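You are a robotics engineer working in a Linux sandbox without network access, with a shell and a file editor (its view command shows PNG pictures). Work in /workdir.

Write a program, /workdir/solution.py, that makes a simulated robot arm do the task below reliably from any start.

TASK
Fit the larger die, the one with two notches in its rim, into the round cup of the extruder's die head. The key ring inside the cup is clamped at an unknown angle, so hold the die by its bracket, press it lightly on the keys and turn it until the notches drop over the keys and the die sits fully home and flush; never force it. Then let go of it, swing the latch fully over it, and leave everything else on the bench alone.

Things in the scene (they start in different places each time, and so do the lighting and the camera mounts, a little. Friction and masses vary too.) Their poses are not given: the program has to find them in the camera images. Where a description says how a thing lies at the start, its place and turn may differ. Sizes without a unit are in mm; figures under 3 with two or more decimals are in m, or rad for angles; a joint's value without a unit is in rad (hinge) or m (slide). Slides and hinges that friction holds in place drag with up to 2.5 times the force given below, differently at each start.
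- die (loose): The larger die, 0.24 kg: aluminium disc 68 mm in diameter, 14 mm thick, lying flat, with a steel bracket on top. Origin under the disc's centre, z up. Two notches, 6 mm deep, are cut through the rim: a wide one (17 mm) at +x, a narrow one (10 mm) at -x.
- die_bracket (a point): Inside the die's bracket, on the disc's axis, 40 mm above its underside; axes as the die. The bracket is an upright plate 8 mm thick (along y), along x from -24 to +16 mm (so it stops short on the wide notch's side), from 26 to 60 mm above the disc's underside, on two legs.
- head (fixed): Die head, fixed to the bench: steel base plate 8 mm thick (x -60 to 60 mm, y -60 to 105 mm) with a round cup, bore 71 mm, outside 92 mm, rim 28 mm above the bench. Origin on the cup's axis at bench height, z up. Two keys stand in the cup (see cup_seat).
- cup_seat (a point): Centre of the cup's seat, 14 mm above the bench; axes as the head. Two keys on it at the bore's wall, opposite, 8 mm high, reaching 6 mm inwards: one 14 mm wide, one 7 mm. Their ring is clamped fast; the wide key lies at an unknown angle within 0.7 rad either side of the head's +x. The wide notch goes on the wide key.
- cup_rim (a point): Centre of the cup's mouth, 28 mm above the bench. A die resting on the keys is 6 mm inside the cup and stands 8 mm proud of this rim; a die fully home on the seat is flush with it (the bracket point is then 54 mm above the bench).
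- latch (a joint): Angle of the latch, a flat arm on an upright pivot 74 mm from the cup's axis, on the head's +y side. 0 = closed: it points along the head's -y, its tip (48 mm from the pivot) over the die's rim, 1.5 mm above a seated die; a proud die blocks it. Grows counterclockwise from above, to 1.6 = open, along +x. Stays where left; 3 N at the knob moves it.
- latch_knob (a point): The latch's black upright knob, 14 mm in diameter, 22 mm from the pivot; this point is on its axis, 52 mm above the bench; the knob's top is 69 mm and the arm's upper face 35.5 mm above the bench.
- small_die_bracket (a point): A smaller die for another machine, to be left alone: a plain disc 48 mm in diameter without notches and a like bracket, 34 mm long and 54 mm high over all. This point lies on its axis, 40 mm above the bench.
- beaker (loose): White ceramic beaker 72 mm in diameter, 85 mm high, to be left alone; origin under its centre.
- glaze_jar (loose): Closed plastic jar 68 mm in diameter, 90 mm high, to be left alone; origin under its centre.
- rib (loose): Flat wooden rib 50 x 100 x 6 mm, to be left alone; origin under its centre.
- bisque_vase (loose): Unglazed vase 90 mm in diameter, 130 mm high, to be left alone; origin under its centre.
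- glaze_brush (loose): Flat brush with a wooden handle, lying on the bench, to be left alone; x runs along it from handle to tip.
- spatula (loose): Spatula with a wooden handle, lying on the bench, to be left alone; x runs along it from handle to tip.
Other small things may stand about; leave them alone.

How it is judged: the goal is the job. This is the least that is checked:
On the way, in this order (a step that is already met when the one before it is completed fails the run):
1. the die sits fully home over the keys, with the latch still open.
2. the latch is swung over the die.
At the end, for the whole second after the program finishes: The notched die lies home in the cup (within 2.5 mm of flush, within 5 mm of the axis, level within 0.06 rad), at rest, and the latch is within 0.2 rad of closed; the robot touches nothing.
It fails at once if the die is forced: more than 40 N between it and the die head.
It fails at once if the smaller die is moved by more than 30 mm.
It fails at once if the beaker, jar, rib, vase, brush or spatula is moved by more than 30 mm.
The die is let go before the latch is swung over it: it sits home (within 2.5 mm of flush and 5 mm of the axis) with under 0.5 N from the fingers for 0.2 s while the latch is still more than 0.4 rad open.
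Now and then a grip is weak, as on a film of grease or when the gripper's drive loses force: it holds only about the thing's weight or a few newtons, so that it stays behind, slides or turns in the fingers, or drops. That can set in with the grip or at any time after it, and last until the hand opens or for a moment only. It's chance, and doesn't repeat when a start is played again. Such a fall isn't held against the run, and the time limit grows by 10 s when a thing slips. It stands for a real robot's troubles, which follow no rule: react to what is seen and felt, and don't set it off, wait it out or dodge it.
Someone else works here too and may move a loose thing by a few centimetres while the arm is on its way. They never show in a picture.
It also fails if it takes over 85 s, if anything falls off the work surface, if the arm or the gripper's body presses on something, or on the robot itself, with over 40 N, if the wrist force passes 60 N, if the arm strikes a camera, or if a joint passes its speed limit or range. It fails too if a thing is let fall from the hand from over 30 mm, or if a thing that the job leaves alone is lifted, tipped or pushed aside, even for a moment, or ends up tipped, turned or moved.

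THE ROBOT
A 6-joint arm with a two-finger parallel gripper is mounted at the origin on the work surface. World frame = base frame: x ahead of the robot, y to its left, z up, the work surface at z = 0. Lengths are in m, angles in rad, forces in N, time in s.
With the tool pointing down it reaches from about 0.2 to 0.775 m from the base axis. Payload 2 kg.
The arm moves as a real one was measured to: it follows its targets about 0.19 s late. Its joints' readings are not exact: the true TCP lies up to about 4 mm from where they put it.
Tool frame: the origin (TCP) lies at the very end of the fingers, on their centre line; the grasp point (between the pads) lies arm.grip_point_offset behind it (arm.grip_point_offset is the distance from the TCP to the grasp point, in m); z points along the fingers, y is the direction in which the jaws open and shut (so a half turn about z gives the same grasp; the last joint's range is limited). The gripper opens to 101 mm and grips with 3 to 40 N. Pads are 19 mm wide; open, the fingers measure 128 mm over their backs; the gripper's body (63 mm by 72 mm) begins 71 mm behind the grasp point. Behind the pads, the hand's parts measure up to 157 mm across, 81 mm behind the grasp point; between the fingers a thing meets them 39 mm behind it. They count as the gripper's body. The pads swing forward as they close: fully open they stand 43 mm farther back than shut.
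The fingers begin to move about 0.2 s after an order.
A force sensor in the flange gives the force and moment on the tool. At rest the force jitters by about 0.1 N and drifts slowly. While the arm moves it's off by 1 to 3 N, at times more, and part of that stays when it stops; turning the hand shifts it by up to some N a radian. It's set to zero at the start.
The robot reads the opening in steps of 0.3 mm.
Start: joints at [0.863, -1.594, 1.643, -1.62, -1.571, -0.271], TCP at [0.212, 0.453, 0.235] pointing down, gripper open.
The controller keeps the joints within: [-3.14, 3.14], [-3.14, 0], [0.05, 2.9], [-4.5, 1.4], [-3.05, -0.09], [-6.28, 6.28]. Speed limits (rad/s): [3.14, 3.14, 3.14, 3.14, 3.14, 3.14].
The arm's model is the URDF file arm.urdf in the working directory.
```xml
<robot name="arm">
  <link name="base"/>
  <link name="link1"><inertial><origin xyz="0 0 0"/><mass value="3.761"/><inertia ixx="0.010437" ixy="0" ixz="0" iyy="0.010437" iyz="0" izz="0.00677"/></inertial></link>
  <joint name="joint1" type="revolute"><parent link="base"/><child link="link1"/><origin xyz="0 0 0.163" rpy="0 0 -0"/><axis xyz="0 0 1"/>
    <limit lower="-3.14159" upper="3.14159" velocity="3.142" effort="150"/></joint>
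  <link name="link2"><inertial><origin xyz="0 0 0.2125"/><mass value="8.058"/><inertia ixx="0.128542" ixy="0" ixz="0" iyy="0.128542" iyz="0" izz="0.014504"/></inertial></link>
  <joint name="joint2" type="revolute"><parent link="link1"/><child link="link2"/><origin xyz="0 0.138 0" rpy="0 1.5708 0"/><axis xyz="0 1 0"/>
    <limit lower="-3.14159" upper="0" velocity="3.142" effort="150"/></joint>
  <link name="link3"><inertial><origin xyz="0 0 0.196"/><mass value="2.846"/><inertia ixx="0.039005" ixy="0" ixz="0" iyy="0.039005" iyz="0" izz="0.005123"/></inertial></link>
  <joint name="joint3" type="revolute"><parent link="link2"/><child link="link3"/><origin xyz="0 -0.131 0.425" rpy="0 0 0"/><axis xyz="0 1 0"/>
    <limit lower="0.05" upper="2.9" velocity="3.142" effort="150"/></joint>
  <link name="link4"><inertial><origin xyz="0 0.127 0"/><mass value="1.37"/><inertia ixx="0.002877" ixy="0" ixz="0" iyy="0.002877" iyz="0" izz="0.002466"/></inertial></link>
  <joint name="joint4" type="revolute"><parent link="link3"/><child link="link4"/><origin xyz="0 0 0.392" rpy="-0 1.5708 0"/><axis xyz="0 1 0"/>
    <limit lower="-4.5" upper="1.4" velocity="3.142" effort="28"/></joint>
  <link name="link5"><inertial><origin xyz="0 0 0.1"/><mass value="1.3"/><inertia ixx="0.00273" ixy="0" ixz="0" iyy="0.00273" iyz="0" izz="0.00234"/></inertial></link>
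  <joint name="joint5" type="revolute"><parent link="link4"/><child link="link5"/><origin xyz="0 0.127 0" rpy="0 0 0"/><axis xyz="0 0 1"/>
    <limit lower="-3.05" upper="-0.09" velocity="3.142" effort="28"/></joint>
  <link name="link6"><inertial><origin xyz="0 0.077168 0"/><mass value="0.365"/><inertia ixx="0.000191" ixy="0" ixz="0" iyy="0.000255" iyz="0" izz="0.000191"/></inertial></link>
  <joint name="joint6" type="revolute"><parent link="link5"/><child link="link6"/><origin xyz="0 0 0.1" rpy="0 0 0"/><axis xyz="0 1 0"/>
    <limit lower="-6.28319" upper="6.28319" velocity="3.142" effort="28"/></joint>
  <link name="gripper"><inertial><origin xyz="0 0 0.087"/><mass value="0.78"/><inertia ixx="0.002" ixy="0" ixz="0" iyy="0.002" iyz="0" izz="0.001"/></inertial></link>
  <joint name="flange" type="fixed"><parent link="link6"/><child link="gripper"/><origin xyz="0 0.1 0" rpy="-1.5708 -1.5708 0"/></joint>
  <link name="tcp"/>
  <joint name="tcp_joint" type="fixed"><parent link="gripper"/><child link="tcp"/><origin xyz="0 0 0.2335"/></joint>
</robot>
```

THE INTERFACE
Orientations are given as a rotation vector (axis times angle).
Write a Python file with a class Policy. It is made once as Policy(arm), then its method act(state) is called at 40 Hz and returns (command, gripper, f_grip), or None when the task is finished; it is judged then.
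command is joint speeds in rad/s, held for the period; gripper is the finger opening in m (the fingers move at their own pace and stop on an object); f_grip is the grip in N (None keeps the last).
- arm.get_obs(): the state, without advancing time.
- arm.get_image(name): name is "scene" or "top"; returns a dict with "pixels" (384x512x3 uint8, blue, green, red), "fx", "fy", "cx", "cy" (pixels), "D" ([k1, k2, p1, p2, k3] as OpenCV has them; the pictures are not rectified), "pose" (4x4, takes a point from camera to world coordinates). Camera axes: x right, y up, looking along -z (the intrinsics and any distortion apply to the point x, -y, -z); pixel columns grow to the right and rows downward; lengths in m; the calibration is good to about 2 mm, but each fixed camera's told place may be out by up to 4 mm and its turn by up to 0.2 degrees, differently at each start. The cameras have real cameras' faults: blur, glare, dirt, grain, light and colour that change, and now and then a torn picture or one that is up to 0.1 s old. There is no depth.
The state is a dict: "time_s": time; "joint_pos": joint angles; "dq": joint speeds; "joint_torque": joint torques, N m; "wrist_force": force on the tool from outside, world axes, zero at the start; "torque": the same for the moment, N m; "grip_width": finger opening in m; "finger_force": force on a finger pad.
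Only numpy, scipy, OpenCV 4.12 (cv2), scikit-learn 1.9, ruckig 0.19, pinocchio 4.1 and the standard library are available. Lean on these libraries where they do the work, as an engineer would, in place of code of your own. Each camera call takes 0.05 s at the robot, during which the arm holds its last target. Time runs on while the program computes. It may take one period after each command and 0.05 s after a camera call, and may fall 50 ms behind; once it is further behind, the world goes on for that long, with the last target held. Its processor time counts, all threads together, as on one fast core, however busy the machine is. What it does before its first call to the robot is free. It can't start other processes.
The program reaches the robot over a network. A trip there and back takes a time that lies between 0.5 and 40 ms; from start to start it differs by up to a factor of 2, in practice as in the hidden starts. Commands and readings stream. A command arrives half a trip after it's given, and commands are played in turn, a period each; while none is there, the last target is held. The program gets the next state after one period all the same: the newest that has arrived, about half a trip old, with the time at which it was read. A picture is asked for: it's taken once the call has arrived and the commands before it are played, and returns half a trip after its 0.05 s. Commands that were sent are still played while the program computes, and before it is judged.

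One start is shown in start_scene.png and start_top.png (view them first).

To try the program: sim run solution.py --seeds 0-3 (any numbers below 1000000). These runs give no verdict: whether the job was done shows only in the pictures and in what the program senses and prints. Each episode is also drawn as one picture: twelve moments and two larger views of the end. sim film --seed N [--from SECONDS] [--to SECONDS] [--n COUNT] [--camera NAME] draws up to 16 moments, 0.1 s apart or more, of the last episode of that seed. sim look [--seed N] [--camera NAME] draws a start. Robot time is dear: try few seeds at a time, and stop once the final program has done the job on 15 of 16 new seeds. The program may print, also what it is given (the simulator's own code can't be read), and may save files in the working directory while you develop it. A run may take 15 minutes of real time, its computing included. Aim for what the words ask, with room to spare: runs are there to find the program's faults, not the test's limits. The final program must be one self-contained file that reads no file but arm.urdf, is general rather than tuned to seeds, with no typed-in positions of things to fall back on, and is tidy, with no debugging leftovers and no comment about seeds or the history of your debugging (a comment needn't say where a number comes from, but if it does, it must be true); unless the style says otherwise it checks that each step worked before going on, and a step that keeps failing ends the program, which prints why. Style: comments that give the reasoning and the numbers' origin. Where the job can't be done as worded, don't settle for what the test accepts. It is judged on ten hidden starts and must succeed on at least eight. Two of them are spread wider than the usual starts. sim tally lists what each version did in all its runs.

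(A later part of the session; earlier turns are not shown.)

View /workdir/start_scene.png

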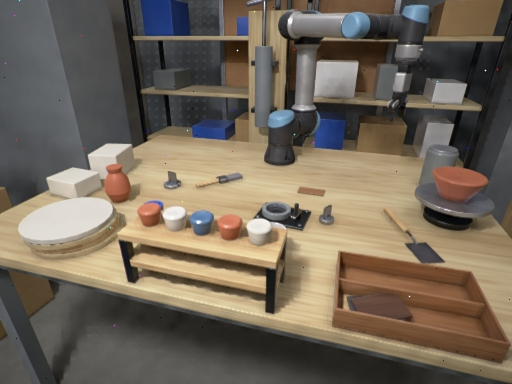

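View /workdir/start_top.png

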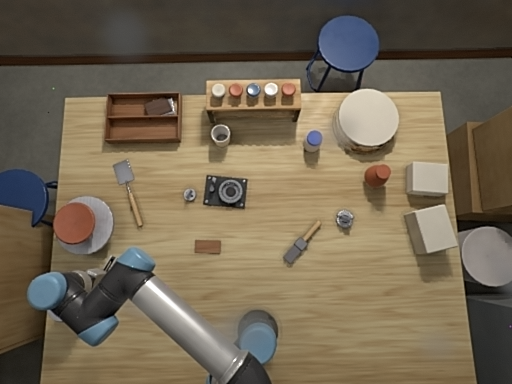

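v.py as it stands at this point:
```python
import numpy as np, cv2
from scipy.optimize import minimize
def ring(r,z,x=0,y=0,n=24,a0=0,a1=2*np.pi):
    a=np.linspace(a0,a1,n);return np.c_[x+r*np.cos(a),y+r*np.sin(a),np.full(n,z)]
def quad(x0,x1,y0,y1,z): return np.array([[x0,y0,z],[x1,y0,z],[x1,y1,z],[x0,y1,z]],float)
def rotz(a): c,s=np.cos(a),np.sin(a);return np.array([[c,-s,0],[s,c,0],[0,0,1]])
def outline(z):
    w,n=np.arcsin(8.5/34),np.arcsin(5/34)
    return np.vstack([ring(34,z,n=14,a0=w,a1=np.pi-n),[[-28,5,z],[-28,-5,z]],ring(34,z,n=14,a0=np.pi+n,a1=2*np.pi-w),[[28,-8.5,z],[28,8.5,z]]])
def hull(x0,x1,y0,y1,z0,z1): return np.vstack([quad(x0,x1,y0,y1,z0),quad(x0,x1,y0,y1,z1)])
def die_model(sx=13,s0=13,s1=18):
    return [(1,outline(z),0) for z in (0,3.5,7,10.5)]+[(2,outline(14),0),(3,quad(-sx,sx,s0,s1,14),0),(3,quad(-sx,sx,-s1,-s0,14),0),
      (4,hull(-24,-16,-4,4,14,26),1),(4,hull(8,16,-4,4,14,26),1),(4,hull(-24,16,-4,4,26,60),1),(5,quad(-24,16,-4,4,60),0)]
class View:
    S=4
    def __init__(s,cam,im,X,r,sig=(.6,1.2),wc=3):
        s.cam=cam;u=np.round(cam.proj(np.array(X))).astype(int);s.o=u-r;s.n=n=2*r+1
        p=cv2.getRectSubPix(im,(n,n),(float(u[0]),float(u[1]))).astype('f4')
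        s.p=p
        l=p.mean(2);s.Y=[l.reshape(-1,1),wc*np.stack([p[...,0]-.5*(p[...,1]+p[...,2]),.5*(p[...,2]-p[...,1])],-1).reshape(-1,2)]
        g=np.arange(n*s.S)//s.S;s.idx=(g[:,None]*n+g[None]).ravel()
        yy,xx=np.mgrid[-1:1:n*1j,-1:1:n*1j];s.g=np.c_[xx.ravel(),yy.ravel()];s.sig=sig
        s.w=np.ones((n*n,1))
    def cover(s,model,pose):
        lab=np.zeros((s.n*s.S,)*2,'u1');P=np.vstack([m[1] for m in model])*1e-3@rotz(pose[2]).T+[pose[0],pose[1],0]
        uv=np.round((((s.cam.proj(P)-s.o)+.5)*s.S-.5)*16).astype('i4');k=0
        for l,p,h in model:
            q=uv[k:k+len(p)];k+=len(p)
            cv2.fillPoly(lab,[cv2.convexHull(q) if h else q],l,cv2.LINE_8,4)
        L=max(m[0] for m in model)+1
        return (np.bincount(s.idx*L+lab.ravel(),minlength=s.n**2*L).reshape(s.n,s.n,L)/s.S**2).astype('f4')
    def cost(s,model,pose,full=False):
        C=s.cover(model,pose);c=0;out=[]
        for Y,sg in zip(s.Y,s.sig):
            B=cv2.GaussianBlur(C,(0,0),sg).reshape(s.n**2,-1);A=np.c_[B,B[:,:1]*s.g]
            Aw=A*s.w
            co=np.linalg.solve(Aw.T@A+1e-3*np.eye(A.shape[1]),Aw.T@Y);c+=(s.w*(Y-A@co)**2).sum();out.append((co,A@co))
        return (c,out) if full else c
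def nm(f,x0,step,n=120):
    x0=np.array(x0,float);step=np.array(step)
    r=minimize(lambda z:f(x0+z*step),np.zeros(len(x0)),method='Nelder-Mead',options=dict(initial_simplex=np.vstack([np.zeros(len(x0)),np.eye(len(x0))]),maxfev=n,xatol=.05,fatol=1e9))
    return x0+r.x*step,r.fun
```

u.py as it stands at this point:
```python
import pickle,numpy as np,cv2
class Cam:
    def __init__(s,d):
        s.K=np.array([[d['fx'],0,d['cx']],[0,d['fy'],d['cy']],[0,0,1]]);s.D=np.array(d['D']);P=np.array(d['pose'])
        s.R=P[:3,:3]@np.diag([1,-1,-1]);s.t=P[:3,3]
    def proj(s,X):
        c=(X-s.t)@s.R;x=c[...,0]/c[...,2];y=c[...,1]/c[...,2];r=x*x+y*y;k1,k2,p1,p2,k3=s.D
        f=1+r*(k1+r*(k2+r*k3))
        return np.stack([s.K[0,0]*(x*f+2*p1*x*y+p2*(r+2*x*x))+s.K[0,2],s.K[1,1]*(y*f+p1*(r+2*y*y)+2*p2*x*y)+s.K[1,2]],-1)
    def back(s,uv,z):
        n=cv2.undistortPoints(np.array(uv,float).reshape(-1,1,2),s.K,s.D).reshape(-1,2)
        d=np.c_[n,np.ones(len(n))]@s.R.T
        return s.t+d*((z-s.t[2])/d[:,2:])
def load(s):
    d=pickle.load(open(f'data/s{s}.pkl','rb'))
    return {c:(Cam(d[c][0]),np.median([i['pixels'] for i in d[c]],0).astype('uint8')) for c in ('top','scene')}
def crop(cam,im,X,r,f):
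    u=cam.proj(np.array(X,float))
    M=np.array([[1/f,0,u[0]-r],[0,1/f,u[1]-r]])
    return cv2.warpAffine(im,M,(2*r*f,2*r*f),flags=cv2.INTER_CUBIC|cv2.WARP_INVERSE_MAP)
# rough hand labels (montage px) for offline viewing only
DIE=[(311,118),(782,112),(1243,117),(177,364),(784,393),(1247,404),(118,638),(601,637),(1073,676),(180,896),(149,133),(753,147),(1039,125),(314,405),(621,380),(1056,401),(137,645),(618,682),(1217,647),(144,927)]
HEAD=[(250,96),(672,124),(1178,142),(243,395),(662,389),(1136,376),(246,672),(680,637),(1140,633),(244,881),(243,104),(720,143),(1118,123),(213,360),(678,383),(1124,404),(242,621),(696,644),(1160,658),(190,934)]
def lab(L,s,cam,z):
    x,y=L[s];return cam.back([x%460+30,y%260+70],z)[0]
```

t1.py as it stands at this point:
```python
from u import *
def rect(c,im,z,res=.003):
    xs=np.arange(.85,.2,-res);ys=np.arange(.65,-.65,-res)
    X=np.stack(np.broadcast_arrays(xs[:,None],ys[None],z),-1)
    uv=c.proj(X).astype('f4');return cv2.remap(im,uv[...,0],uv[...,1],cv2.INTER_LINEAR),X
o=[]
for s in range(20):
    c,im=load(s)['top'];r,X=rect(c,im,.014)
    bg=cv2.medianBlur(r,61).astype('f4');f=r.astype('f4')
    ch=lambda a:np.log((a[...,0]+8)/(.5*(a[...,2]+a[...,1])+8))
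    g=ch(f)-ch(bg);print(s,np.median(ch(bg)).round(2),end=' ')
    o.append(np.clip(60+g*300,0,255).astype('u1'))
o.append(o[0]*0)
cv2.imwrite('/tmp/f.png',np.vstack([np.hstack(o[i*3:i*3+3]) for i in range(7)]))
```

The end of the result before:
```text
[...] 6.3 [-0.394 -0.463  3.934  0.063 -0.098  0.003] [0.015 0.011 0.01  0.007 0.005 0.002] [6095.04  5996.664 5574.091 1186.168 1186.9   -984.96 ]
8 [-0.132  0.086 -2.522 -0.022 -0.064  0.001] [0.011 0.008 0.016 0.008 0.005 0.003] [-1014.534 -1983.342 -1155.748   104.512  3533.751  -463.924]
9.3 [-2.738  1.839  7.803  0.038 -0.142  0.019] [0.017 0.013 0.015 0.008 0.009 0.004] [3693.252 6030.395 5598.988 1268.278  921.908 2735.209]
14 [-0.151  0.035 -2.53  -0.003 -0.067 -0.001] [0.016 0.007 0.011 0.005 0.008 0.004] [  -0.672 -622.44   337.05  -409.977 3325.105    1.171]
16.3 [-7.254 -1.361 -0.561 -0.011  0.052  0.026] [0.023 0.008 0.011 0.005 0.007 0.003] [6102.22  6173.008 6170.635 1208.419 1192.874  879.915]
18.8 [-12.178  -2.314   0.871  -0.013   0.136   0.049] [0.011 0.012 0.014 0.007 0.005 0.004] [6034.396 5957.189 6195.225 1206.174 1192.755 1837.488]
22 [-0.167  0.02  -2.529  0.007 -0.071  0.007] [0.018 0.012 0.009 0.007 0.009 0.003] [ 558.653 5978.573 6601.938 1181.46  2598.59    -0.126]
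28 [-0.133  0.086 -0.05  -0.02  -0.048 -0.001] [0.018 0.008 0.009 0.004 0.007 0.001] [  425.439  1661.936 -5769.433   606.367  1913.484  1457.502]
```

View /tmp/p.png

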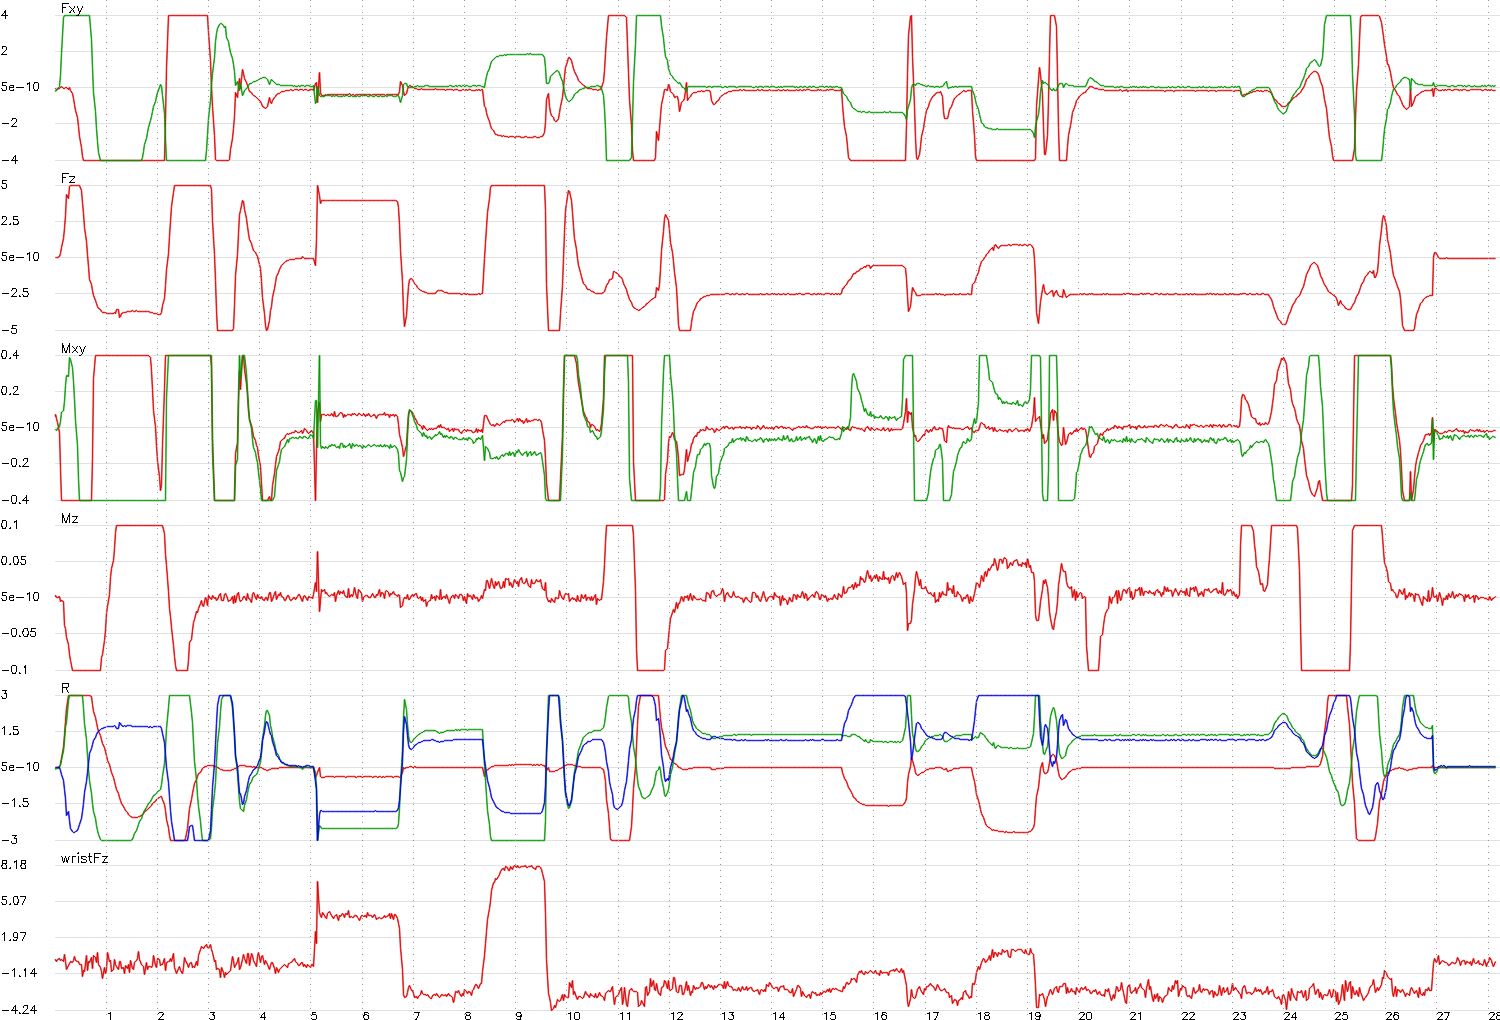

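```bash
cd /workdir; mkdir -p src; cat > src/a_vision.py <<'E'
"""Fit the notched die into the extruder's die head and latch it.

The cameras place things to some 5-10 mm in the arm's frame, but the die has only
1.5 mm of play in the cup. So the pictures give the rough poses and touch does the rest:

1. Find the head, the latch and the die by fitting drawings of them to the pictures.
2. Pick the die up by its bracket and weigh it.
3. Tap its rim three times on the outside of the cup. That gives the cup's axis, and
   where the die's axis lies in the fingers, in the arm's own coordinates.
4. Lower it on to the keys, press lightly and turn it until it drops home.
5. Let go and lead the latch round by its knob.

Each motion is a generator that yields once per control period. Units are m, rad, N
and s; the drawings are in mm. Sizes come from the task's description unless noted.
"""
from collections import namedtuple

import cv2
import numpy as np
import pinocchio as pin
import ruckig
from scipy.optimize import least_squares, minimize

cv2.setNumThreads(1)  # all threads' time counts, so more of them gain nothing

DIE_RADIUS, CUP_RADIUS = 0.034, 0.046
SEAT_Z, KEYS_Z, RIM_Z = 0.014, 0.022, 0.028
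PIVOT_Y, KNOB_ARM, KNOB_WIDTH = 0.074, 0.022, 0.014


class Failure(Exception):
    """A step keeps failing: the program ends and says why."""


def unit(angle):
    return np.array([np.cos(angle), np.sin(angle)])


def rot_z(angle):
    return pin.rpy.rpyToMatrix(0.0, 0.0, float(angle))


def nearest(angle, to, period=2 * np.pi):
    """The equivalent of `angle` that lies closest to `to`."""
    return angle + period * np.round((to - angle) / period)


# ---------------------------------------------------------------------- drawings
# A drawing is a list of (layer, corners, is a solid), painted in order. A solid is
# painted as the convex hull of its corners. Layer 0 is the background.

def arc(radius, z, x=0.0, y=0.0, start=0.0, stop=2 * np.pi, n=24):
    a = np.linspace(start, stop, n)
    return np.c_[x + radius * np.cos(a), y + radius * np.sin(a), np.full(n, z)]


def rectangle(x0, x1, y0, y1, z):
    return np.array([[x0, y0, z], [x1, y0, z], [x1, y1, z], [x0, y1, z]], float)


def block(x0, x1, y0, y1, z0, z1):
    return np.vstack([rectangle(x0, x1, y0, y1, z0), rectangle(x0, x1, y0, y1, z1)])


def cylinder(radius, z0, z1, x=0.0, y=0.0):
    return np.vstack([arc(radius, z0, x, y), arc(radius, z1, x, y)])


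def die_outline(z):
    wide, narrow = np.arcsin(8.5 / 34), np.arcsin(5 / 34)
    return np.vstack([arc(34, z, start=wide, stop=np.pi - narrow, n=14),
                      [[-28, 5, z], [-28, -5, z]],
                      arc(34, z, start=np.pi + narrow, stop=2 * np.pi - wide, n=14),
                      [[28, -8.5, z], [28, 8.5, z]]])


def head_drawing(latch):
    """The screws, the hole in the seat and the latch's width are read off the pictures."""
    def on_latch(corners):
        return corners @ rot_z(latch).T + [0, 74, 0]
    return ([(1, block(-60, 60, -60, 105, 0, 8), True)]
            + [(2, arc(6, 10, x, y, n=9), False) for x in (-48, 48) for y in (-48, 93)]
            + [(3, cylinder(46, 8, 28), True), (4, arc(46, 28), False),
               (5, arc(35.5, 28), False), (6, arc(30, 14), False), (7, arc(20, 14), False),
               (8, on_latch(rectangle(-8, 8, -48, 0, 35.5)), False),
               (8, arc(11, 35.5, 0, 74), False),
               (9, on_latch(cylinder(7, 35.5, 69, 0, -22)), True)])


# The die has a dark slot on each side of its bracket and a shinier band at its rim
# (both read off the pictures). The slots show its turn best.
FACE, SLOTS = 2, 3
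DIE = ([(1, die_outline(z), False) for z in (0, 3.5, 7, 10.5)]
       + [(6, die_outline(14), False), (FACE, arc(25, 14), False),
          (SLOTS, rectangle(-11, 11, 10, 15, 14), False),
          (SLOTS, rectangle(-11, 11, -15, -10, 14), False),
          (4, block(-24, -16, -4, 4, 14, 26), True), (4, block(8, 16, -4, 4, 14, 26), True),
          (4, block(-24, 16, -4, 4, 26, 60), True), (5, rectangle(-24, 16, -4, 4, 60), False)])
PLAIN_DISC = [(1, cylinder(34, 0, 14), True)]
# What else on the bench is round, not wood-coloured and of about that size:
SMALL_DIE = [(1, cylinder(24, 0, 12), True), (2, arc(24, 12), False), (3, arc(14, 12), False)]
POT = [(1, cylinder(35, 0, 87), True), (2, arc(35, 87), False), (3, arc(29, 87), False)]


def die_prior(slot_shade, tie):
    """Penalty rows that keep the die's colours plausible: all parts are weakly like its
    face, and the slots firmly a shade of it. Left free, they would fit the glints."""
    rows = np.zeros((7, 7))
    for layer in (1, 4, 5, 6):
        rows[layer, [layer, FACE]] = tie, -tie
    rows[SLOTS, [SLOTS, FACE]] = 30, -30 * slot_shade
    return rows


DIE_PRIOR = (die_prior(0.45, 0.6), die_prior(1.0, 1.1))  # for brightness, for colour


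# ------------------------------------------------------------------------ vision

class Picture:
    """The median of a few frames from one camera; the median removes torn ones."""

    def __init__(self, frames):
        f = frames[0]
        self.pixels = np.median([g["pixels"] for g in frames], axis=0).astype(np.uint8)
        self.focal, self.centre = np.array([f["fx"], f["fy"]]), np.array([f["cx"], f["cy"]])
        self.distortion = f["D"]
        pose = np.asarray(f["pose"])
        self.rotation, self.position = pose[:3, :3] * [1, -1, -1], pose[:3, 3]

    def project(self, points):
        """As cv2.projectPoints, which is too slow here as it also works out Jacobians."""
        c = (np.asarray(points) - self.position) @ self.rotation
        x, y = c[..., 0] / c[..., 2], c[..., 1] / c[..., 2]
        k1, k2, p1, p2, k3 = self.distortion
        r = x * x + y * y
        radial = 1 + r * (k1 + r * (k2 + r * k3))
        return self.centre + self.focal * np.stack(
            [x * radial + 2 * p1 * x * y + p2 * (r + 2 * x * x),
             y * radial + p1 * (r + 2 * y * y) + 2 * p2 * x * y], axis=-1)

    def crop(self, point, radius):
        """The square of pixels about a world point, and the place of its first pixel."""
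        u = np.round(self.project(point))
        size = (2 * radius + 1,) * 2
        return cv2.getRectSubPix(self.pixels, size, tuple(u)).astype(np.float32), u - radius


class Patch:
    """A piece of a picture that drawings are compared with. Every layer's colour is
    fitted afresh for each pose, so the light and the colour balance don't matter."""
    FINE = 4  # drawn at 4 x 4 samples a pixel

    def __init__(self, picture, point, radius, backdrop=None):
        self.picture, self.size = picture, 2 * radius + 1
        pixels, self.corner = picture.crop(point, radius)
        self.channels = self.split(pixels)
        # The background is a plane of colour, plus an earlier picture of it if there is one.
        slope = np.mgrid[-1:1:self.size * 1j, -1:1:self.size * 1j].reshape(2, -1).T
        self.behind = [slope, slope]
        if backdrop is not None:
            self.behind = [np.c_[slope, c] for c in self.split(backdrop.crop(point, radius)[0])]
        coarse = np.arange(self.size * self.FINE) // self.FINE
        self.pixel_of = (coarse[:, None] * self.size + coarse).ravel()

    @staticmethod
    def split(pixels):
        """Brightness and two colour differences, in units of a usual misfit: 10 % and 3 %
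        of the patch's brightness."""
        b, g, r = pixels.reshape(-1, 3).T / max(np.median(pixels.mean(axis=2)), 1.0)
        return ((b + g + r)[:, None] / 3 / 0.1, np.c_[b - (g + r) / 2, (r - g) / 2] / 0.03)

    def cover(self, drawing, pose):
        """The share of each pixel that each layer covers."""
        corners = np.vstack([part[1] for part in drawing]) / 1000
        uv = self.picture.project(corners @ rot_z(pose[2]).T + [pose[0], pose[1], 0])
        uv = np.round(((uv - self.corner + 0.5) * self.FINE - 0.5) * 16).astype(np.int32)
        canvas = np.zeros((self.size * self.FINE,) * 2, np.uint8)
        for layer, points, solid in drawing:
            polygon, uv = uv[:len(points)], uv[len(points):]
            cv2.fillPoly(canvas, [cv2.convexHull(polygon) if solid else polygon], layer, shift=4)
        layers = max(part[0] for part in drawing) + 1
        counts = np.bincount(self.pixel_of * layers + canvas.ravel(),
                             minlength=self.size ** 2 * layers)
        return counts.reshape(self.size, self.size, layers).astype(np.float32) / self.FINE ** 2

    def misfit(self, drawing, pose):
        """Cauchy loss, so that glints, shadows and things in front count for little."""
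        cover = self.cover(drawing, pose)
        # The cameras sharpen the brightness and smear the colour (widths in pixels, by eye
        # and by the fit to sample pictures).
        sharp = cv2.GaussianBlur(cover, (0, 0), 0.6)
        sharp += 1.2 * (sharp - cv2.GaussianBlur(sharp, (0, 0), 1.3))
        total = 0.0
        for k, blurred in enumerate((sharp, cv2.GaussianBlur(cover, (0, 0), 1.6))):
            seen, layers = self.channels[k], blurred.reshape(self.size ** 2, -1)
            basis = np.c_[layers, layers[:, :1] * self.behind[k]]
            penalty = 1e-4 * np.eye(basis.shape[1])
            if drawing is DIE:
                penalty[:7, :7] += DIE_PRIOR[k].T @ DIE_PRIOR[k]
            weighted = basis
            for _ in range(3):
                colours = np.linalg.solve(weighted.T @ basis + penalty, weighted.T @ seen)
                squares = ((seen - basis @ colours) ** 2).sum(axis=1, keepdims=True)
                weighted = basis / (1 + squares)
            total += np.log1p(squares).sum() + (colours * (penalty @ colours)).sum()
        return total


def descend(cost, start, steps, evaluations):
    """Nelder-Mead from `start`, with first steps `steps`. Returns (cost, parameters)."""
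    n = len(steps)
    result = minimize(lambda z: cost(start + z * steps), np.zeros(n), method="Nelder-Mead",
                      options={"initial_simplex": np.vstack([np.zeros(n), np.eye(n)]),
                               "maxfev": evaluations, "xatol": 0.1, "fatol": np.inf})
    return result.fun, start + result.x * steps


def place(patch, drawing, xy):
    """Best place for a round drawing near `xy`."""
    return descend(lambda p: patch.misfit(drawing, [*p, 0.0]), xy, np.full(2, 0.004), 30)


class BenchMap:
    """The top picture resampled on a level grid that spans the arm's reach ahead."""
    CELL, ORIGIN, SHAPE = 0.003, np.array([0.1, -0.72]), (250, 480)

    def __init__(self, picture, z):
        self.xy = self.ORIGIN + self.CELL * np.indices(self.SHAPE).transpose(1, 2, 0)
        uv = picture.project(np.dstack([self.xy, np.full(self.SHAPE, z)])).astype(np.float32)
        image = cv2.remap(picture.pixels, uv, None, cv2.INTER_LINEAR)
        wood = cv2.medianBlur(image, 81)  # 0.24 m across: wider than any of the things
        # Metal is bluer than the wood in any light, and shadows hardly change that.
        self.blue = self.blueness(image) - self.blueness(wood)
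        self.grey = image.mean(axis=2, dtype=np.float32)

    @staticmethod
    def blueness(image):
        image = image.astype(np.float32) + 8  # keeps the ratio steady in the dark
        return np.log(2 * image[..., 0] / (image[..., 1] + image[..., 2]))

    def at(self, layer, xy):
        cell = np.round((np.asarray(xy) - self.ORIGIN) / self.CELL).astype(int)
        cell = np.clip(cell, 0, np.array(self.SHAPE) - 1)
        return layer[cell[..., 0], cell[..., 1]]

    def radii(self, reach):
        n = int(reach / self.CELL)
        return self.CELL * np.hypot(*np.mgrid[-n:n + 1, -n:n + 1])

    def peaks(self, layer, template, count, allowed=True):
        """Where `layer` correlates best with `template`, within the arm's reach."""
        padded = np.pad(layer, len(template) // 2, mode="edge")
        score = cv2.matchTemplate(padded, template.astype(np.float32), cv2.TM_CCOEFF_NORMED)
        reach = np.linalg.norm(self.xy, axis=2)
        is_peak = score == cv2.dilate(score, np.ones((21, 21)))
        is_peak &= (reach > 0.2) & (reach < 0.775) & allowed
        return list(self.xy[is_peak][np.argsort(-score[is_peak])[:count]])

    def free_space(self, die):
        """Distance from each cell to the nearest thing other than the die. A tall thing
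        looks bigger than its footprint, which errs on the safe side."""
        blue = cv2.GaussianBlur(self.blue, (0, 0), 1.5)
        other = np.linalg.norm(self.xy - die[:2], axis=2) > DIE_RADIUS + 0.015
        taken = (np.abs(blue) > 0.07) & other  # the wood's grain stays under that
        return self.CELL * cv2.distanceTransform((~taken).astype(np.uint8), cv2.DIST_L2, 5)


Head = namedtuple("Head", "xy yaw latch")


def find_head(top):
    """The head's pose and the latch's angle, or None."""
    bench = BenchMap(top, RIM_Z)
    # From above the cup is a bright ring round a dark hole, on a dark plate.
    r = bench.radii(0.055)
    ring = cv2.GaussianBlur(((r > 0.020) & (r < CUP_RADIUS)).astype(np.float32), (0, 0), 1.0)
    long_end = np.array([[x, y, 0] for x in np.linspace(-0.055, 0.055, 12) for y in (0.07, 0.1)])
    fits = []
    for xy in bench.peaks(bench.grey, ring, 2):
        yaws = np.arange(-np.pi, np.pi, 0.05)
        plate = [bench.at(bench.blue, xy + (long_end @ rot_z(a).T)[:, :2]).mean() for a in yaws]
        pose = np.r_[xy, yaws[np.argmax(plate)]]
        patch = Patch(top, [*(xy + 0.022 * unit(pose[2] + np.pi / 2)), 0.01], 30)
        fits.append((explained(patch, head_drawing(1.3), pose), pose, patch))
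    _, pose, patch = max(fits, key=lambda fit: fit[0])
    latch = 1.3
    for steps in ([0.002, 0.002, 0.05], [0.001, 0.001, 0.015]):
        drawing = head_drawing(latch)
        _, pose = descend(lambda p: patch.misfit(drawing, p), pose, np.array(steps), 40)
        angles = np.arange(0, 1.65, 0.1) if steps[2] > 0.02 else latch + np.arange(-3, 4) * 0.03
        latch = min(angles, key=lambda a: patch.misfit(head_drawing(a), pose))
    if explained(patch, head_drawing(latch), pose) < MIN_HEAD_FIT:
        return None
    return Head(pose[:2], pose[2], latch)


def explained(patch, drawing, pose):
    """The share of the patch's misfit that the drawing takes away."""
    nothing = [(1, np.zeros((3, 3)), False)]
    return 1 - patch.misfit(drawing, pose) / patch.misfit(nothing, pose)


MIN_HEAD_FIT = 0.0
MIN_DIE_LEAD = -1e9
DEBUG = []


def find_die(top, scene, near=None, backdrop=None):
    """The die's (x, y, yaw), or None. `near` is where it is expected, if that is known,
    and `backdrop` a top picture of that place without it."""
    bench = BenchMap(top, 0.014)
    disc = cv2.GaussianBlur((bench.radii(0.05) < DIE_RADIUS).astype(np.float32), (0, 0), 1.5)
    if near is None:
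        spots = bench.peaks(bench.blue, disc, 5)
    else:
        close = np.linalg.norm(bench.xy - near, axis=2) < 0.12
        spots = bench.peaks(bench.blue, disc, 2, close) + [np.array(near)]

    fits = []
    for xy in spots:
        patch = Patch(top, [*xy, 0.02], 16, backdrop)
        _, xy = place(patch, PLAIN_DISC, xy)
        yaw = min(np.arange(0, 2 * np.pi, np.pi / 14), key=lambda a: patch.misfit(DIE, [*xy, a]))
        cost, pose = descend(lambda p: patch.misfit(DIE, p), np.r_[xy, yaw], POSE_STEPS, 30)
        # A pot's middle is seen further from the camera than its foot stands.
        foot = xy + (top.position[:2] - xy) * 0.04 / top.position[2]
        rival = min(place(patch, SMALL_DIE, xy)[0], place(patch, POT, foot)[0])
        fits.append((rival - cost, pose, patch))
    DEBUG[:] = [(round(f[0]), f[1][:2].round(2).tolist()) for f in fits]
    lead, pose, patch = max(fits, key=lambda fit: fit[0])
    if lead < MIN_DIE_LEAD:
        return None

    # Only the notches' widths and the bracket's 4 mm offset tell the die's ends apart, so
    # both cameras vote. The scene camera may disagree on the place by both cameras' errors
    # (about 5 mm); it pays for more than that.
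    side = Patch(scene, [*pose[:2], 0.028], 19)
    votes = []
    for half_turn in (0, np.pi):
        cost, above = descend(lambda p: patch.misfit(DIE, p), pose + [0, 0, half_turn],
                              POSE_STEPS, 50)
        spread = np.array([0.005, 0.005, 0.1])
        side_cost, _ = descend(lambda p: side.misfit(DIE, p)
                               + 4 * np.sum(((p - above) / spread) ** 2), above, spread, 60)
        votes.append((cost + side_cost, above))
        DEBUG.append((round(cost), round(side_cost), round(above[2] % 6.283, 2)))
    return min(votes, key=lambda vote: vote[0])[1]


POSE_STEPS = np.array([0.002, 0.002, 0.1])
E
cat > tv.py <<'E'
import sys,pickle,time,glob,re;sys.path.insert(0,'src')
from a_vision import *
import a_vision as A
o=[];fs=[]
for s in (sorted(int(re.findall(r'\d+',f)[0]) for f in glob.glob('data/s*.pkl'))):
    d=pickle.load(open(f'data/s{s}.pkl','rb'));top,sc=Picture(d['top'][:3]),Picture(d['scene'][:3])
    t=time.process_time();h=find_head(top);t1=time.process_time();p=find_die(top,sc);t2=time.process_time()
    P=Patch(top,[*(h.xy+.022*unit(h.yaw+1.57)),.01],30)
    print(s,h.xy.round(4),round(h.yaw,3),round(h.latch,2),round(explained(P,head_drawing(h.latch),[*h.xy,h.yaw]),2),p is not None and p.round(3),A.DEBUG,'%.1f %.1f'%(t1-t,t2-t1))
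    b=BenchMap(top,.01);f=b.free_space(p);fs.append(np.clip(np.where(f>0,80+f*2000,0),0,255).astype('u1')[::-1,::-1])
cv2.imwrite('/tmp/f.png',np.vstack([np.hstack(fs[i*3:i*3+3]) for i in range(6)]))
E
OMP_NUM_THREADS=1 python tv.py
```

View /tmp/f.png

```text
0 [ 0.6447 -0.0989] -0.295 1.5 0.84 [ 0.552 -0.339 -0.047] [(-5, [0.55, -0.34]), (-98, [0.56, 0.26]), (-251, [0.72, 0.26]), (-1045, [0.26, 0.44]), (-294, [0.41, -0.63]), (771, 2940, np.float64(6.24)), (823, 3004, np.float64(3.11))] 0.4 0.9
1 [0.5355 0.0635] 0.267 1.26 0.82 [ 0.57  -0.376  1.362] [(61, [0.57, -0.38]), (-190, [0.71, 0.19]), (-53, [0.52, 0.34]), (-66, [0.09, 0.14]), (-428, [0.28, 0.48]), (777, 1516, np.float64(1.36)), (820, 1622, np.float64(4.5))] 0.4 0.9
2 [ 0.452  -0.1269] -0.249 1.4 0.81 [ 0.532 -0.394  6.588] [(30, [0.53, -0.4]), (27, [0.54, 0.29]), (-883, [0.27, 0.42]), (-214, [0.31, -0.69]), (-51, [0.3, -0.17]), (1118, 2573, np.float64(3.36)), (1113, 2523, np.float64(0.31))] 0.4 0.9
3 [ 0.473  -0.0468] 0.05 1.3 0.85 [0.595 0.224 1.335] [(0, [0.6, 0.22]), (-108, [0.49, -0.35]), (-433, [0.28, 0.47]), (-364, [0.4, -0.63]), (-218, [0.33, -0.16]), (876, 1850, np.float64(1.33)), (953, 1868, np.float64(4.45))] 0.4 0.8
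4 [0.5052 0.1062] -0.255 1.23 0.83 [ 0.533 -0.38   4.193] [(47, [0.53, -0.38]), (-36, [0.54, 0.28]), (-308, [0.29, 0.48]), (-92, [0.31, -0.14]), (-199, [0.31, -0.69]), (1037, 1983, np.float64(4.19)), (1096, 1987, np.float64(1.07))] 0.4 0.8
5 [0.5629 0.0368] -0.134 1.27 0.85 [ 0.439 -0.398  2.575] [(56, [0.44, -0.4]), (-290, [0.73, 0.23]), (-67, [0.54, 0.29]), (-153, [0.28, 0.46]), (-208, [0.37, -0.17]), (701, 1165, np.float64(2.57)), (744, 1283, np.float64(5.75))] 0.3 0.9
6 [ 0.4319 -0.0903] -0.061 1.36 0.78 [0.55  0.425 1.88 ] [(19, [0.55, 0.42]), (-212, [0.75, 0.19]), (-94, [0.55, -0.33]), (-381, [0.26, 0.48]), (-170, [0.31, -0.7]), (1122, 1785, np.float64(1.88)), (1167, 1880, np.float64(5.09))] 0.4 0.9
7 [0.5546 0.0469] -0.164 1.47 0.81 [0.524 0.358 3.703] [(-533, [0.75, -0.17]), (56, [0.52, 0.36]), (-380, [0.74, 0.23]), (-63, [0.45, -0.31]), (-433, [0.29, 0.47]), (905, 1118, np.float64(3.7)), (955, 1330, np.float64(0.59))] 0.3 0.8
8 [0.58   0.0108] 0.174 1.27 0.84 [ 0.496 -0.349  0.214] [(-269, [0.72, -0.22]), (-26, [0.4, 0.27]), (-18, [0.5, -0.35]), (-49, [0.59, 0.46]), (-208, [0.31, -0.7]), (780, 1309, np.float64(0.21)), (818, 1318, np.float64(3.5))] 0.3 0.9
9 [ 0.6372 -0.0749] 0.166 1.47 0.83 [0.587 0.184 5.644] [(8, [0.59, 0.18]), (-43, [0.53, -0.33]), (-48, [0.5, 0.45]), (-78, [0.39, -0.51]), (-189, [0.29, 0.46]), (732, 2095, np.float64(5.64)), (737, 2152, np.float64(2.45))] 0.4 0.9
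10 [ 0.5937 -0.0742] -0.21 1.13 0.81 [0.468 0.296 0.438] [(26, [0.47, 0.3]), (-110, [0.57, -0.27]), (-133, [0.31, -0.69]), (-84, [0.38, -0.02]), (-304, [0.27, 0.48]), (738, 1096, np.float64(0.44)), (751, 1145, np.float64(3.63))] 0.4 0.9
11 [ 0.4582 -0.1217] -0.279 1.5 0.69 [ 0.457 -0.253  1.578] [(31, [0.46, -0.25]), (-74, [0.62, 0.45]), (-46, [0.46, 0.3]), (-100, [0.32, -0.0]), (-66, [0.4, -0.53]), (575, 1709, np.float64(1.58)), (590, 1817, np.float64(4.82))] 0.4 0.9
12 [0.538  0.1057] -0.187 1.17 0.87 [0.53  0.425 2.069] [(76, [0.53, 0.42]), (-263, [0.57, -0.33]), (-232, [0.32, -0.69]), (-635, [0.28, 0.46]), (-407, [0.27, 0.45]), (936, 1192, np.float64(2.07)), (1000, 1350, np.float64(5.1))] 0.4 0.9
13 [0.6294 0.0544] -0.138 1.5 0.76 [ 0.478  0.367 -0.108] [(-41, [0.44, -0.33]), (-3, [0.48, 0.37]), (-695, [0.25, 0.44]), (-365, [0.41, -0.63]), (-122, [0.35, -0.11]), (700, 840, np.float64(6.17)), (762, 841, np.float64(3.05))] 0.4 0.9
14 [0.5172 0.0272] -0.183 1.43 0.78 [0.524 0.259 4.802] [(51, [0.52, 0.26]), (-246, [0.7, 0.15]), (-21, [0.52, -0.31]), (-82, [0.61, 0.41]), (-151, [0.31, -0.69]), (962, 1245, np.float64(4.8)), (989, 1408, np.float64(1.64))] 0.4 0.9
15 [0.4377 0.1039] -0.268 1.17 0.87 [ 0.446  0.379 -0.068] [(-9, [0.45, 0.38]), (-66, [0.57, -0.32]), (-92, [0.31, -0.69]), (-177, [0.41, -0.67]), (-349, [0.28, 0.45]), (918, 598, np.float64(6.22)), (970, 605, np.float64(3.08))] 0.4 0.9
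16 [ 0.6467 -0.0458] -0.083 1.1 0.86 [0.511 0.368 3.738] [(-12, [0.51, 0.37]), (-14, [0.55, -0.28]), (-343, [0.31, -0.7]), (-129, [0.26, 0.44]), (-410, [0.28, 0.47]), (950, 876, np.float64(0.56)), (934, 770, np.float64(3.74))] 0.4 0.9
17 [ 0.5235 -0.0157] -0.084 1.26 0.84 [0.367 0.288 3.491] [(6, [0.37, 0.29]), (-399, [0.71, -0.29]), (-246, [0.75, 0.21]), (-102, [0.46, -0.33]), (-218, [0.25, 0.46]), (946, 860, np.float64(3.49)), (961, 853, np.float64(0.3))] 0.4 0.9
18 [ 0.4579 -0.0411] -0.244 1.33 0.81 [ 0.506 -0.263  0.682] [(-374, [0.74, -0.17]), (50, [0.51, -0.26]), (-321, [0.72, 0.21]), (-127, [0.53, 0.36]), (-281, [0.28, 0.48]), (697, 2208, np.float64(0.68)), (757, 2191, np.float64(3.86))] 0.4 0.9
19 [0.4254 0.1328] -0.245 1.33 0.85 [ 0.525 -0.338  0.235] [(-75, [0.45, 0.32]), (-213, [0.73, 0.24]), (-3, [0.58, 0.48]), (9, [0.52, -0.34]), (-316, [0.41, -0.67]), (564, 1939, np.float64(0.23)), (626, 1940, np.float64(3.36))] 0.4 1.0
```

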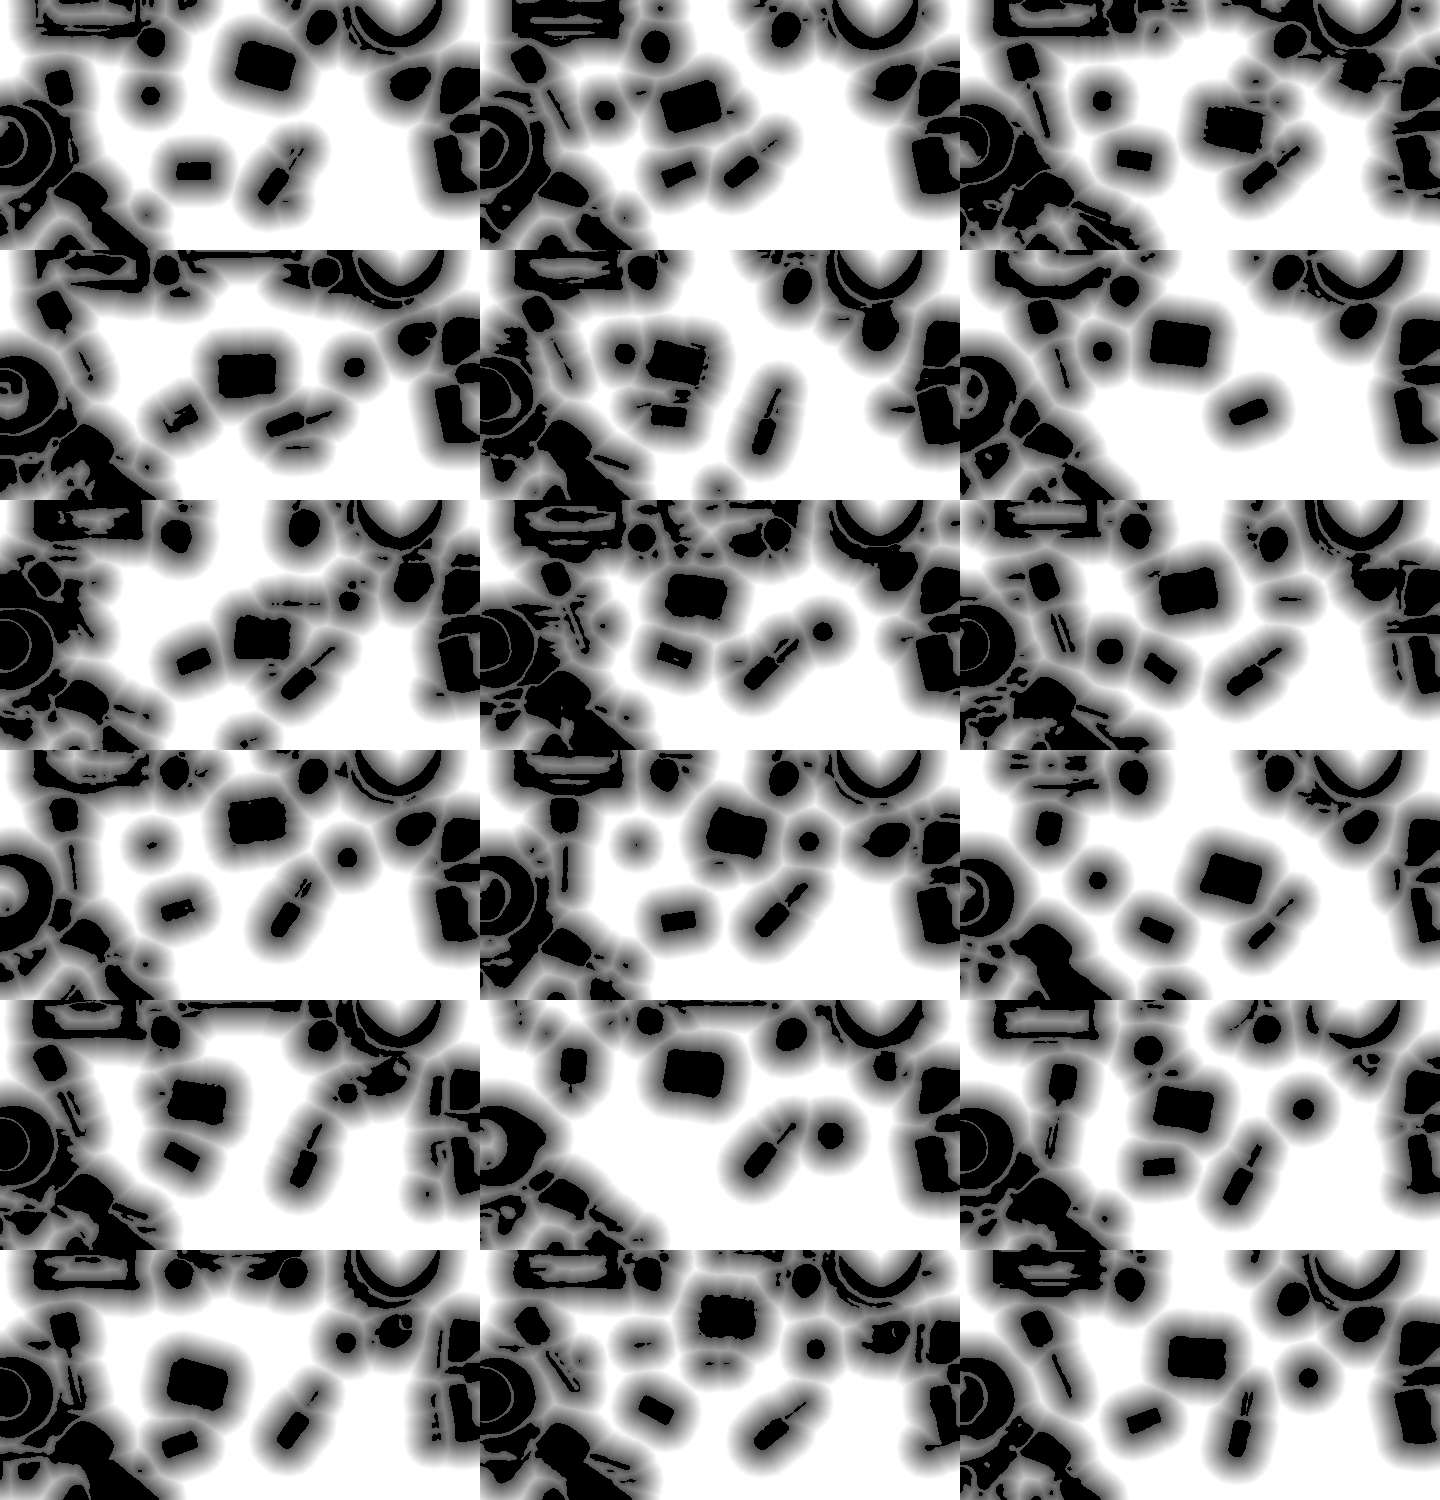

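```bash
cd /workdir; cat > t6.py <<'E'
import sys,pickle;sys.path.insert(0,'src')
from a_vision import *
from scipy.special import ndtr
from u import DIE as LD,lab,Cam
rows=[]
for s in range(20):
    d=pickle.load(open(f'data/s{s}.pkl','rb'));top=Picture(d['top'][:3]);b=BenchMap(top,.014);T=lab(LD,s,Cam(d['top'][0]),.02)[:2]
    disc = cv2.GaussianBlur((b.radii(0.05) < DIE_RADIUS).astype(np.float32), (0, 0), 1.5)
    for rank,xy in enumerate(b.peaks(b.blue,disc,8)):
        m=np.linalg.norm(b.xy-xy,axis=2)<.058;P=(b.xy[m]-xy)*1e3;v=b.blue[m]
        f=lambda p:p[4]+p[3]*ndtr((p[2]-np.linalg.norm(P-p[:2],axis=1))/5)-v
        r=least_squares(f,[0,0,30,.2,0],x_scale=[1,1,1,.02,.02],loss='soft_l1',f_scale=.03,max_nfev=30)
        g=b.grey[m][np.linalg.norm(P-r.x[:2],axis=1)<22]
        rows.append((np.linalg.norm(xy-T)<.02,s,rank,*xy.round(2),round(r.x[2],1),round(r.x[3],2),round(np.abs(r.fun).mean()/abs(r.x[3]),3),round(g.std()/g.mean(),2)))
for r in sorted(rows,key=lambda r:(not r[0],r[5])):
    if r[0] or (r[7]<.14 and r[5]>20): print(*r)
E
OMP_NUM_THREADS=1 python t6.py
```

```text
True 9 0 0.59 0.19 31.3 0.28 0.074 0.21
True 11 0 0.46 -0.25 32.1 0.18 0.069 0.15
True 2 0 0.53 -0.39 32.3 0.34 0.079 0.17
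True 4 0 0.53 -0.38 32.4 0.32 0.065 0.22
True 18 1 0.5 -0.26 32.5 0.28 0.076 0.19
True 10 0 0.47 0.29 32.7 0.31 0.059 0.17
True 1 0 0.57 -0.37 32.9 0.34 0.061 0.16
True 15 0 0.45 0.38 33.1 0.3 0.057 0.23
True 6 0 0.55 0.42 33.3 0.35 0.073 0.21
True 8 1 0.39 0.27 33.3 0.3 0.065 0.19
True 16 0 0.51 0.37 33.3 0.32 0.078 0.18
True 7 1 0.53 0.36 33.4 0.31 0.081 0.27
True 12 0 0.53 0.42 33.5 0.32 0.057 0.24
True 19 0 0.45 0.32 33.5 0.36 0.051 0.17
True 0 0 0.55 -0.34 33.6 0.28 0.056 0.17
True 3 0 0.6 0.22 33.8 0.29 0.063 0.4
True 13 0 0.44 -0.33 33.8 0.29 0.051 0.21
True 17 0 0.37 0.29 33.8 0.27 0.065 0.33
True 14 0 0.52 0.26 34.1 0.31 0.065 0.33
True 5 0 0.44 -0.4 34.4 0.31 0.072 0.17
False 18 3 0.53 0.36 22.6 0.28 0.053 0.17
False 8 2 0.49 -0.35 23.3 0.33 0.059 0.24
False 11 2 0.45 0.31 23.5 0.23 0.062 0.11
False 1 2 0.52 0.34 23.6 0.3 0.059 0.2
False 0 1 0.56 0.27 23.7 0.23 0.062 0.18
False 17 3 0.46 -0.33 23.7 0.3 0.041 0.17
False 3 1 0.5 -0.34 23.8 0.3 0.049 0.18
False 9 1 0.52 -0.32 23.8 0.29 0.06 0.15
False 10 1 0.57 -0.27 23.9 0.35 0.048 0.14
False 7 3 0.45 -0.31 24.1 0.34 0.06 0.18
False 16 1 0.55 -0.29 24.1 0.29 0.052 0.29
False 19 3 0.52 -0.34 24.3 0.27 0.058 0.48
False 2 1 0.54 0.29 24.5 0.31 0.056 0.39
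False 4 1 0.54 0.28 24.5 0.3 0.059 0.16
False 5 2 0.54 0.29 25.0 0.26 0.077 0.23
False 6 2 0.54 -0.33 25.0 0.32 0.066 0.21
False 12 1 0.57 -0.32 25.6 0.34 0.069 0.3
False 14 2 0.52 -0.31 25.9 0.27 0.047 0.23
False 15 1 0.57 -0.32 26.2 0.25 0.043 0.31
False 13 1 0.48 0.37 26.5 0.21 0.052 0.37
False 17 1 0.71 -0.28 31.7 0.98 0.06 0.02
False 18 0 0.74 -0.17 31.7 1.03 0.053 0.02
False 8 0 0.72 -0.22 31.8 0.97 0.058 0.03
False 7 0 0.75 -0.17 33.9 0.82 0.073 0.01
False 18 2 0.72 0.21 38.4 0.29 0.083 0.2
False 14 1 0.7 0.15 38.6 0.25 0.076 0.27
False 5 1 0.73 0.23 38.8 0.26 0.086 0.3
False 1 1 0.71 0.19 38.9 0.24 0.081 0.24
False 17 2 0.74 0.21 39.4 0.27 0.076 0.32
False 6 1 0.74 0.19 39.7 0.27 0.088 0.26
False 0 2 0.72 0.26 40.0 0.25 0.107 0.3
False 7 2 0.73 0.23 40.0 0.21 0.096 0.3
False 19 1 0.72 0.24 40.0 0.26 0.098 0.36
False 5 5 0.39 -0.62 49.7 0.18 0.137 0.05
False 9 7 0.4 -0.62 51.1 0.14 0.139 0.04
False 12 7 0.53 0.17 51.9 0.33 0.129 0.8
False 7 6 0.54 0.11 53.4 0.3 0.129 0.63
False 13 5 0.61 0.12 53.7 0.26 0.128 0.31
False 15 7 0.29 0.47 58.7 0.48 0.125 0.17
numpy/_core/_methods.py:222: RuntimeWarning: Degrees of freedom <= 0 for slice
  ret = _var(a, axis=axis, dtype=dtype, out=out, ddof=ddof,
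numpy/_core/_methods.py:180: RuntimeWarning: invalid value encountered in divide
  arrmean = um.true_divide(arrmean, div, out=arrmean,
numpy/_core/_methods.py:214: RuntimeWarning: invalid value encountered in divide
  ret = ret.dtype.type(ret / rcount)
/workdir/t6.py:14: RuntimeWarning: Mean of empty slice.
  rows.append((np.linalg.norm(xy-T)<.02,s,rank,*xy.round(2),round(r.x[2],1),round(r.x[3],2),round(np.abs(r.fun).mean()/abs(r.x[3]),3),round(g.std()/g.mean(),2)))
numpy/_core/_methods.py:144: RuntimeWarning: invalid value encountered in divide
  ret = ret.dtype.type(ret / rcount)
```

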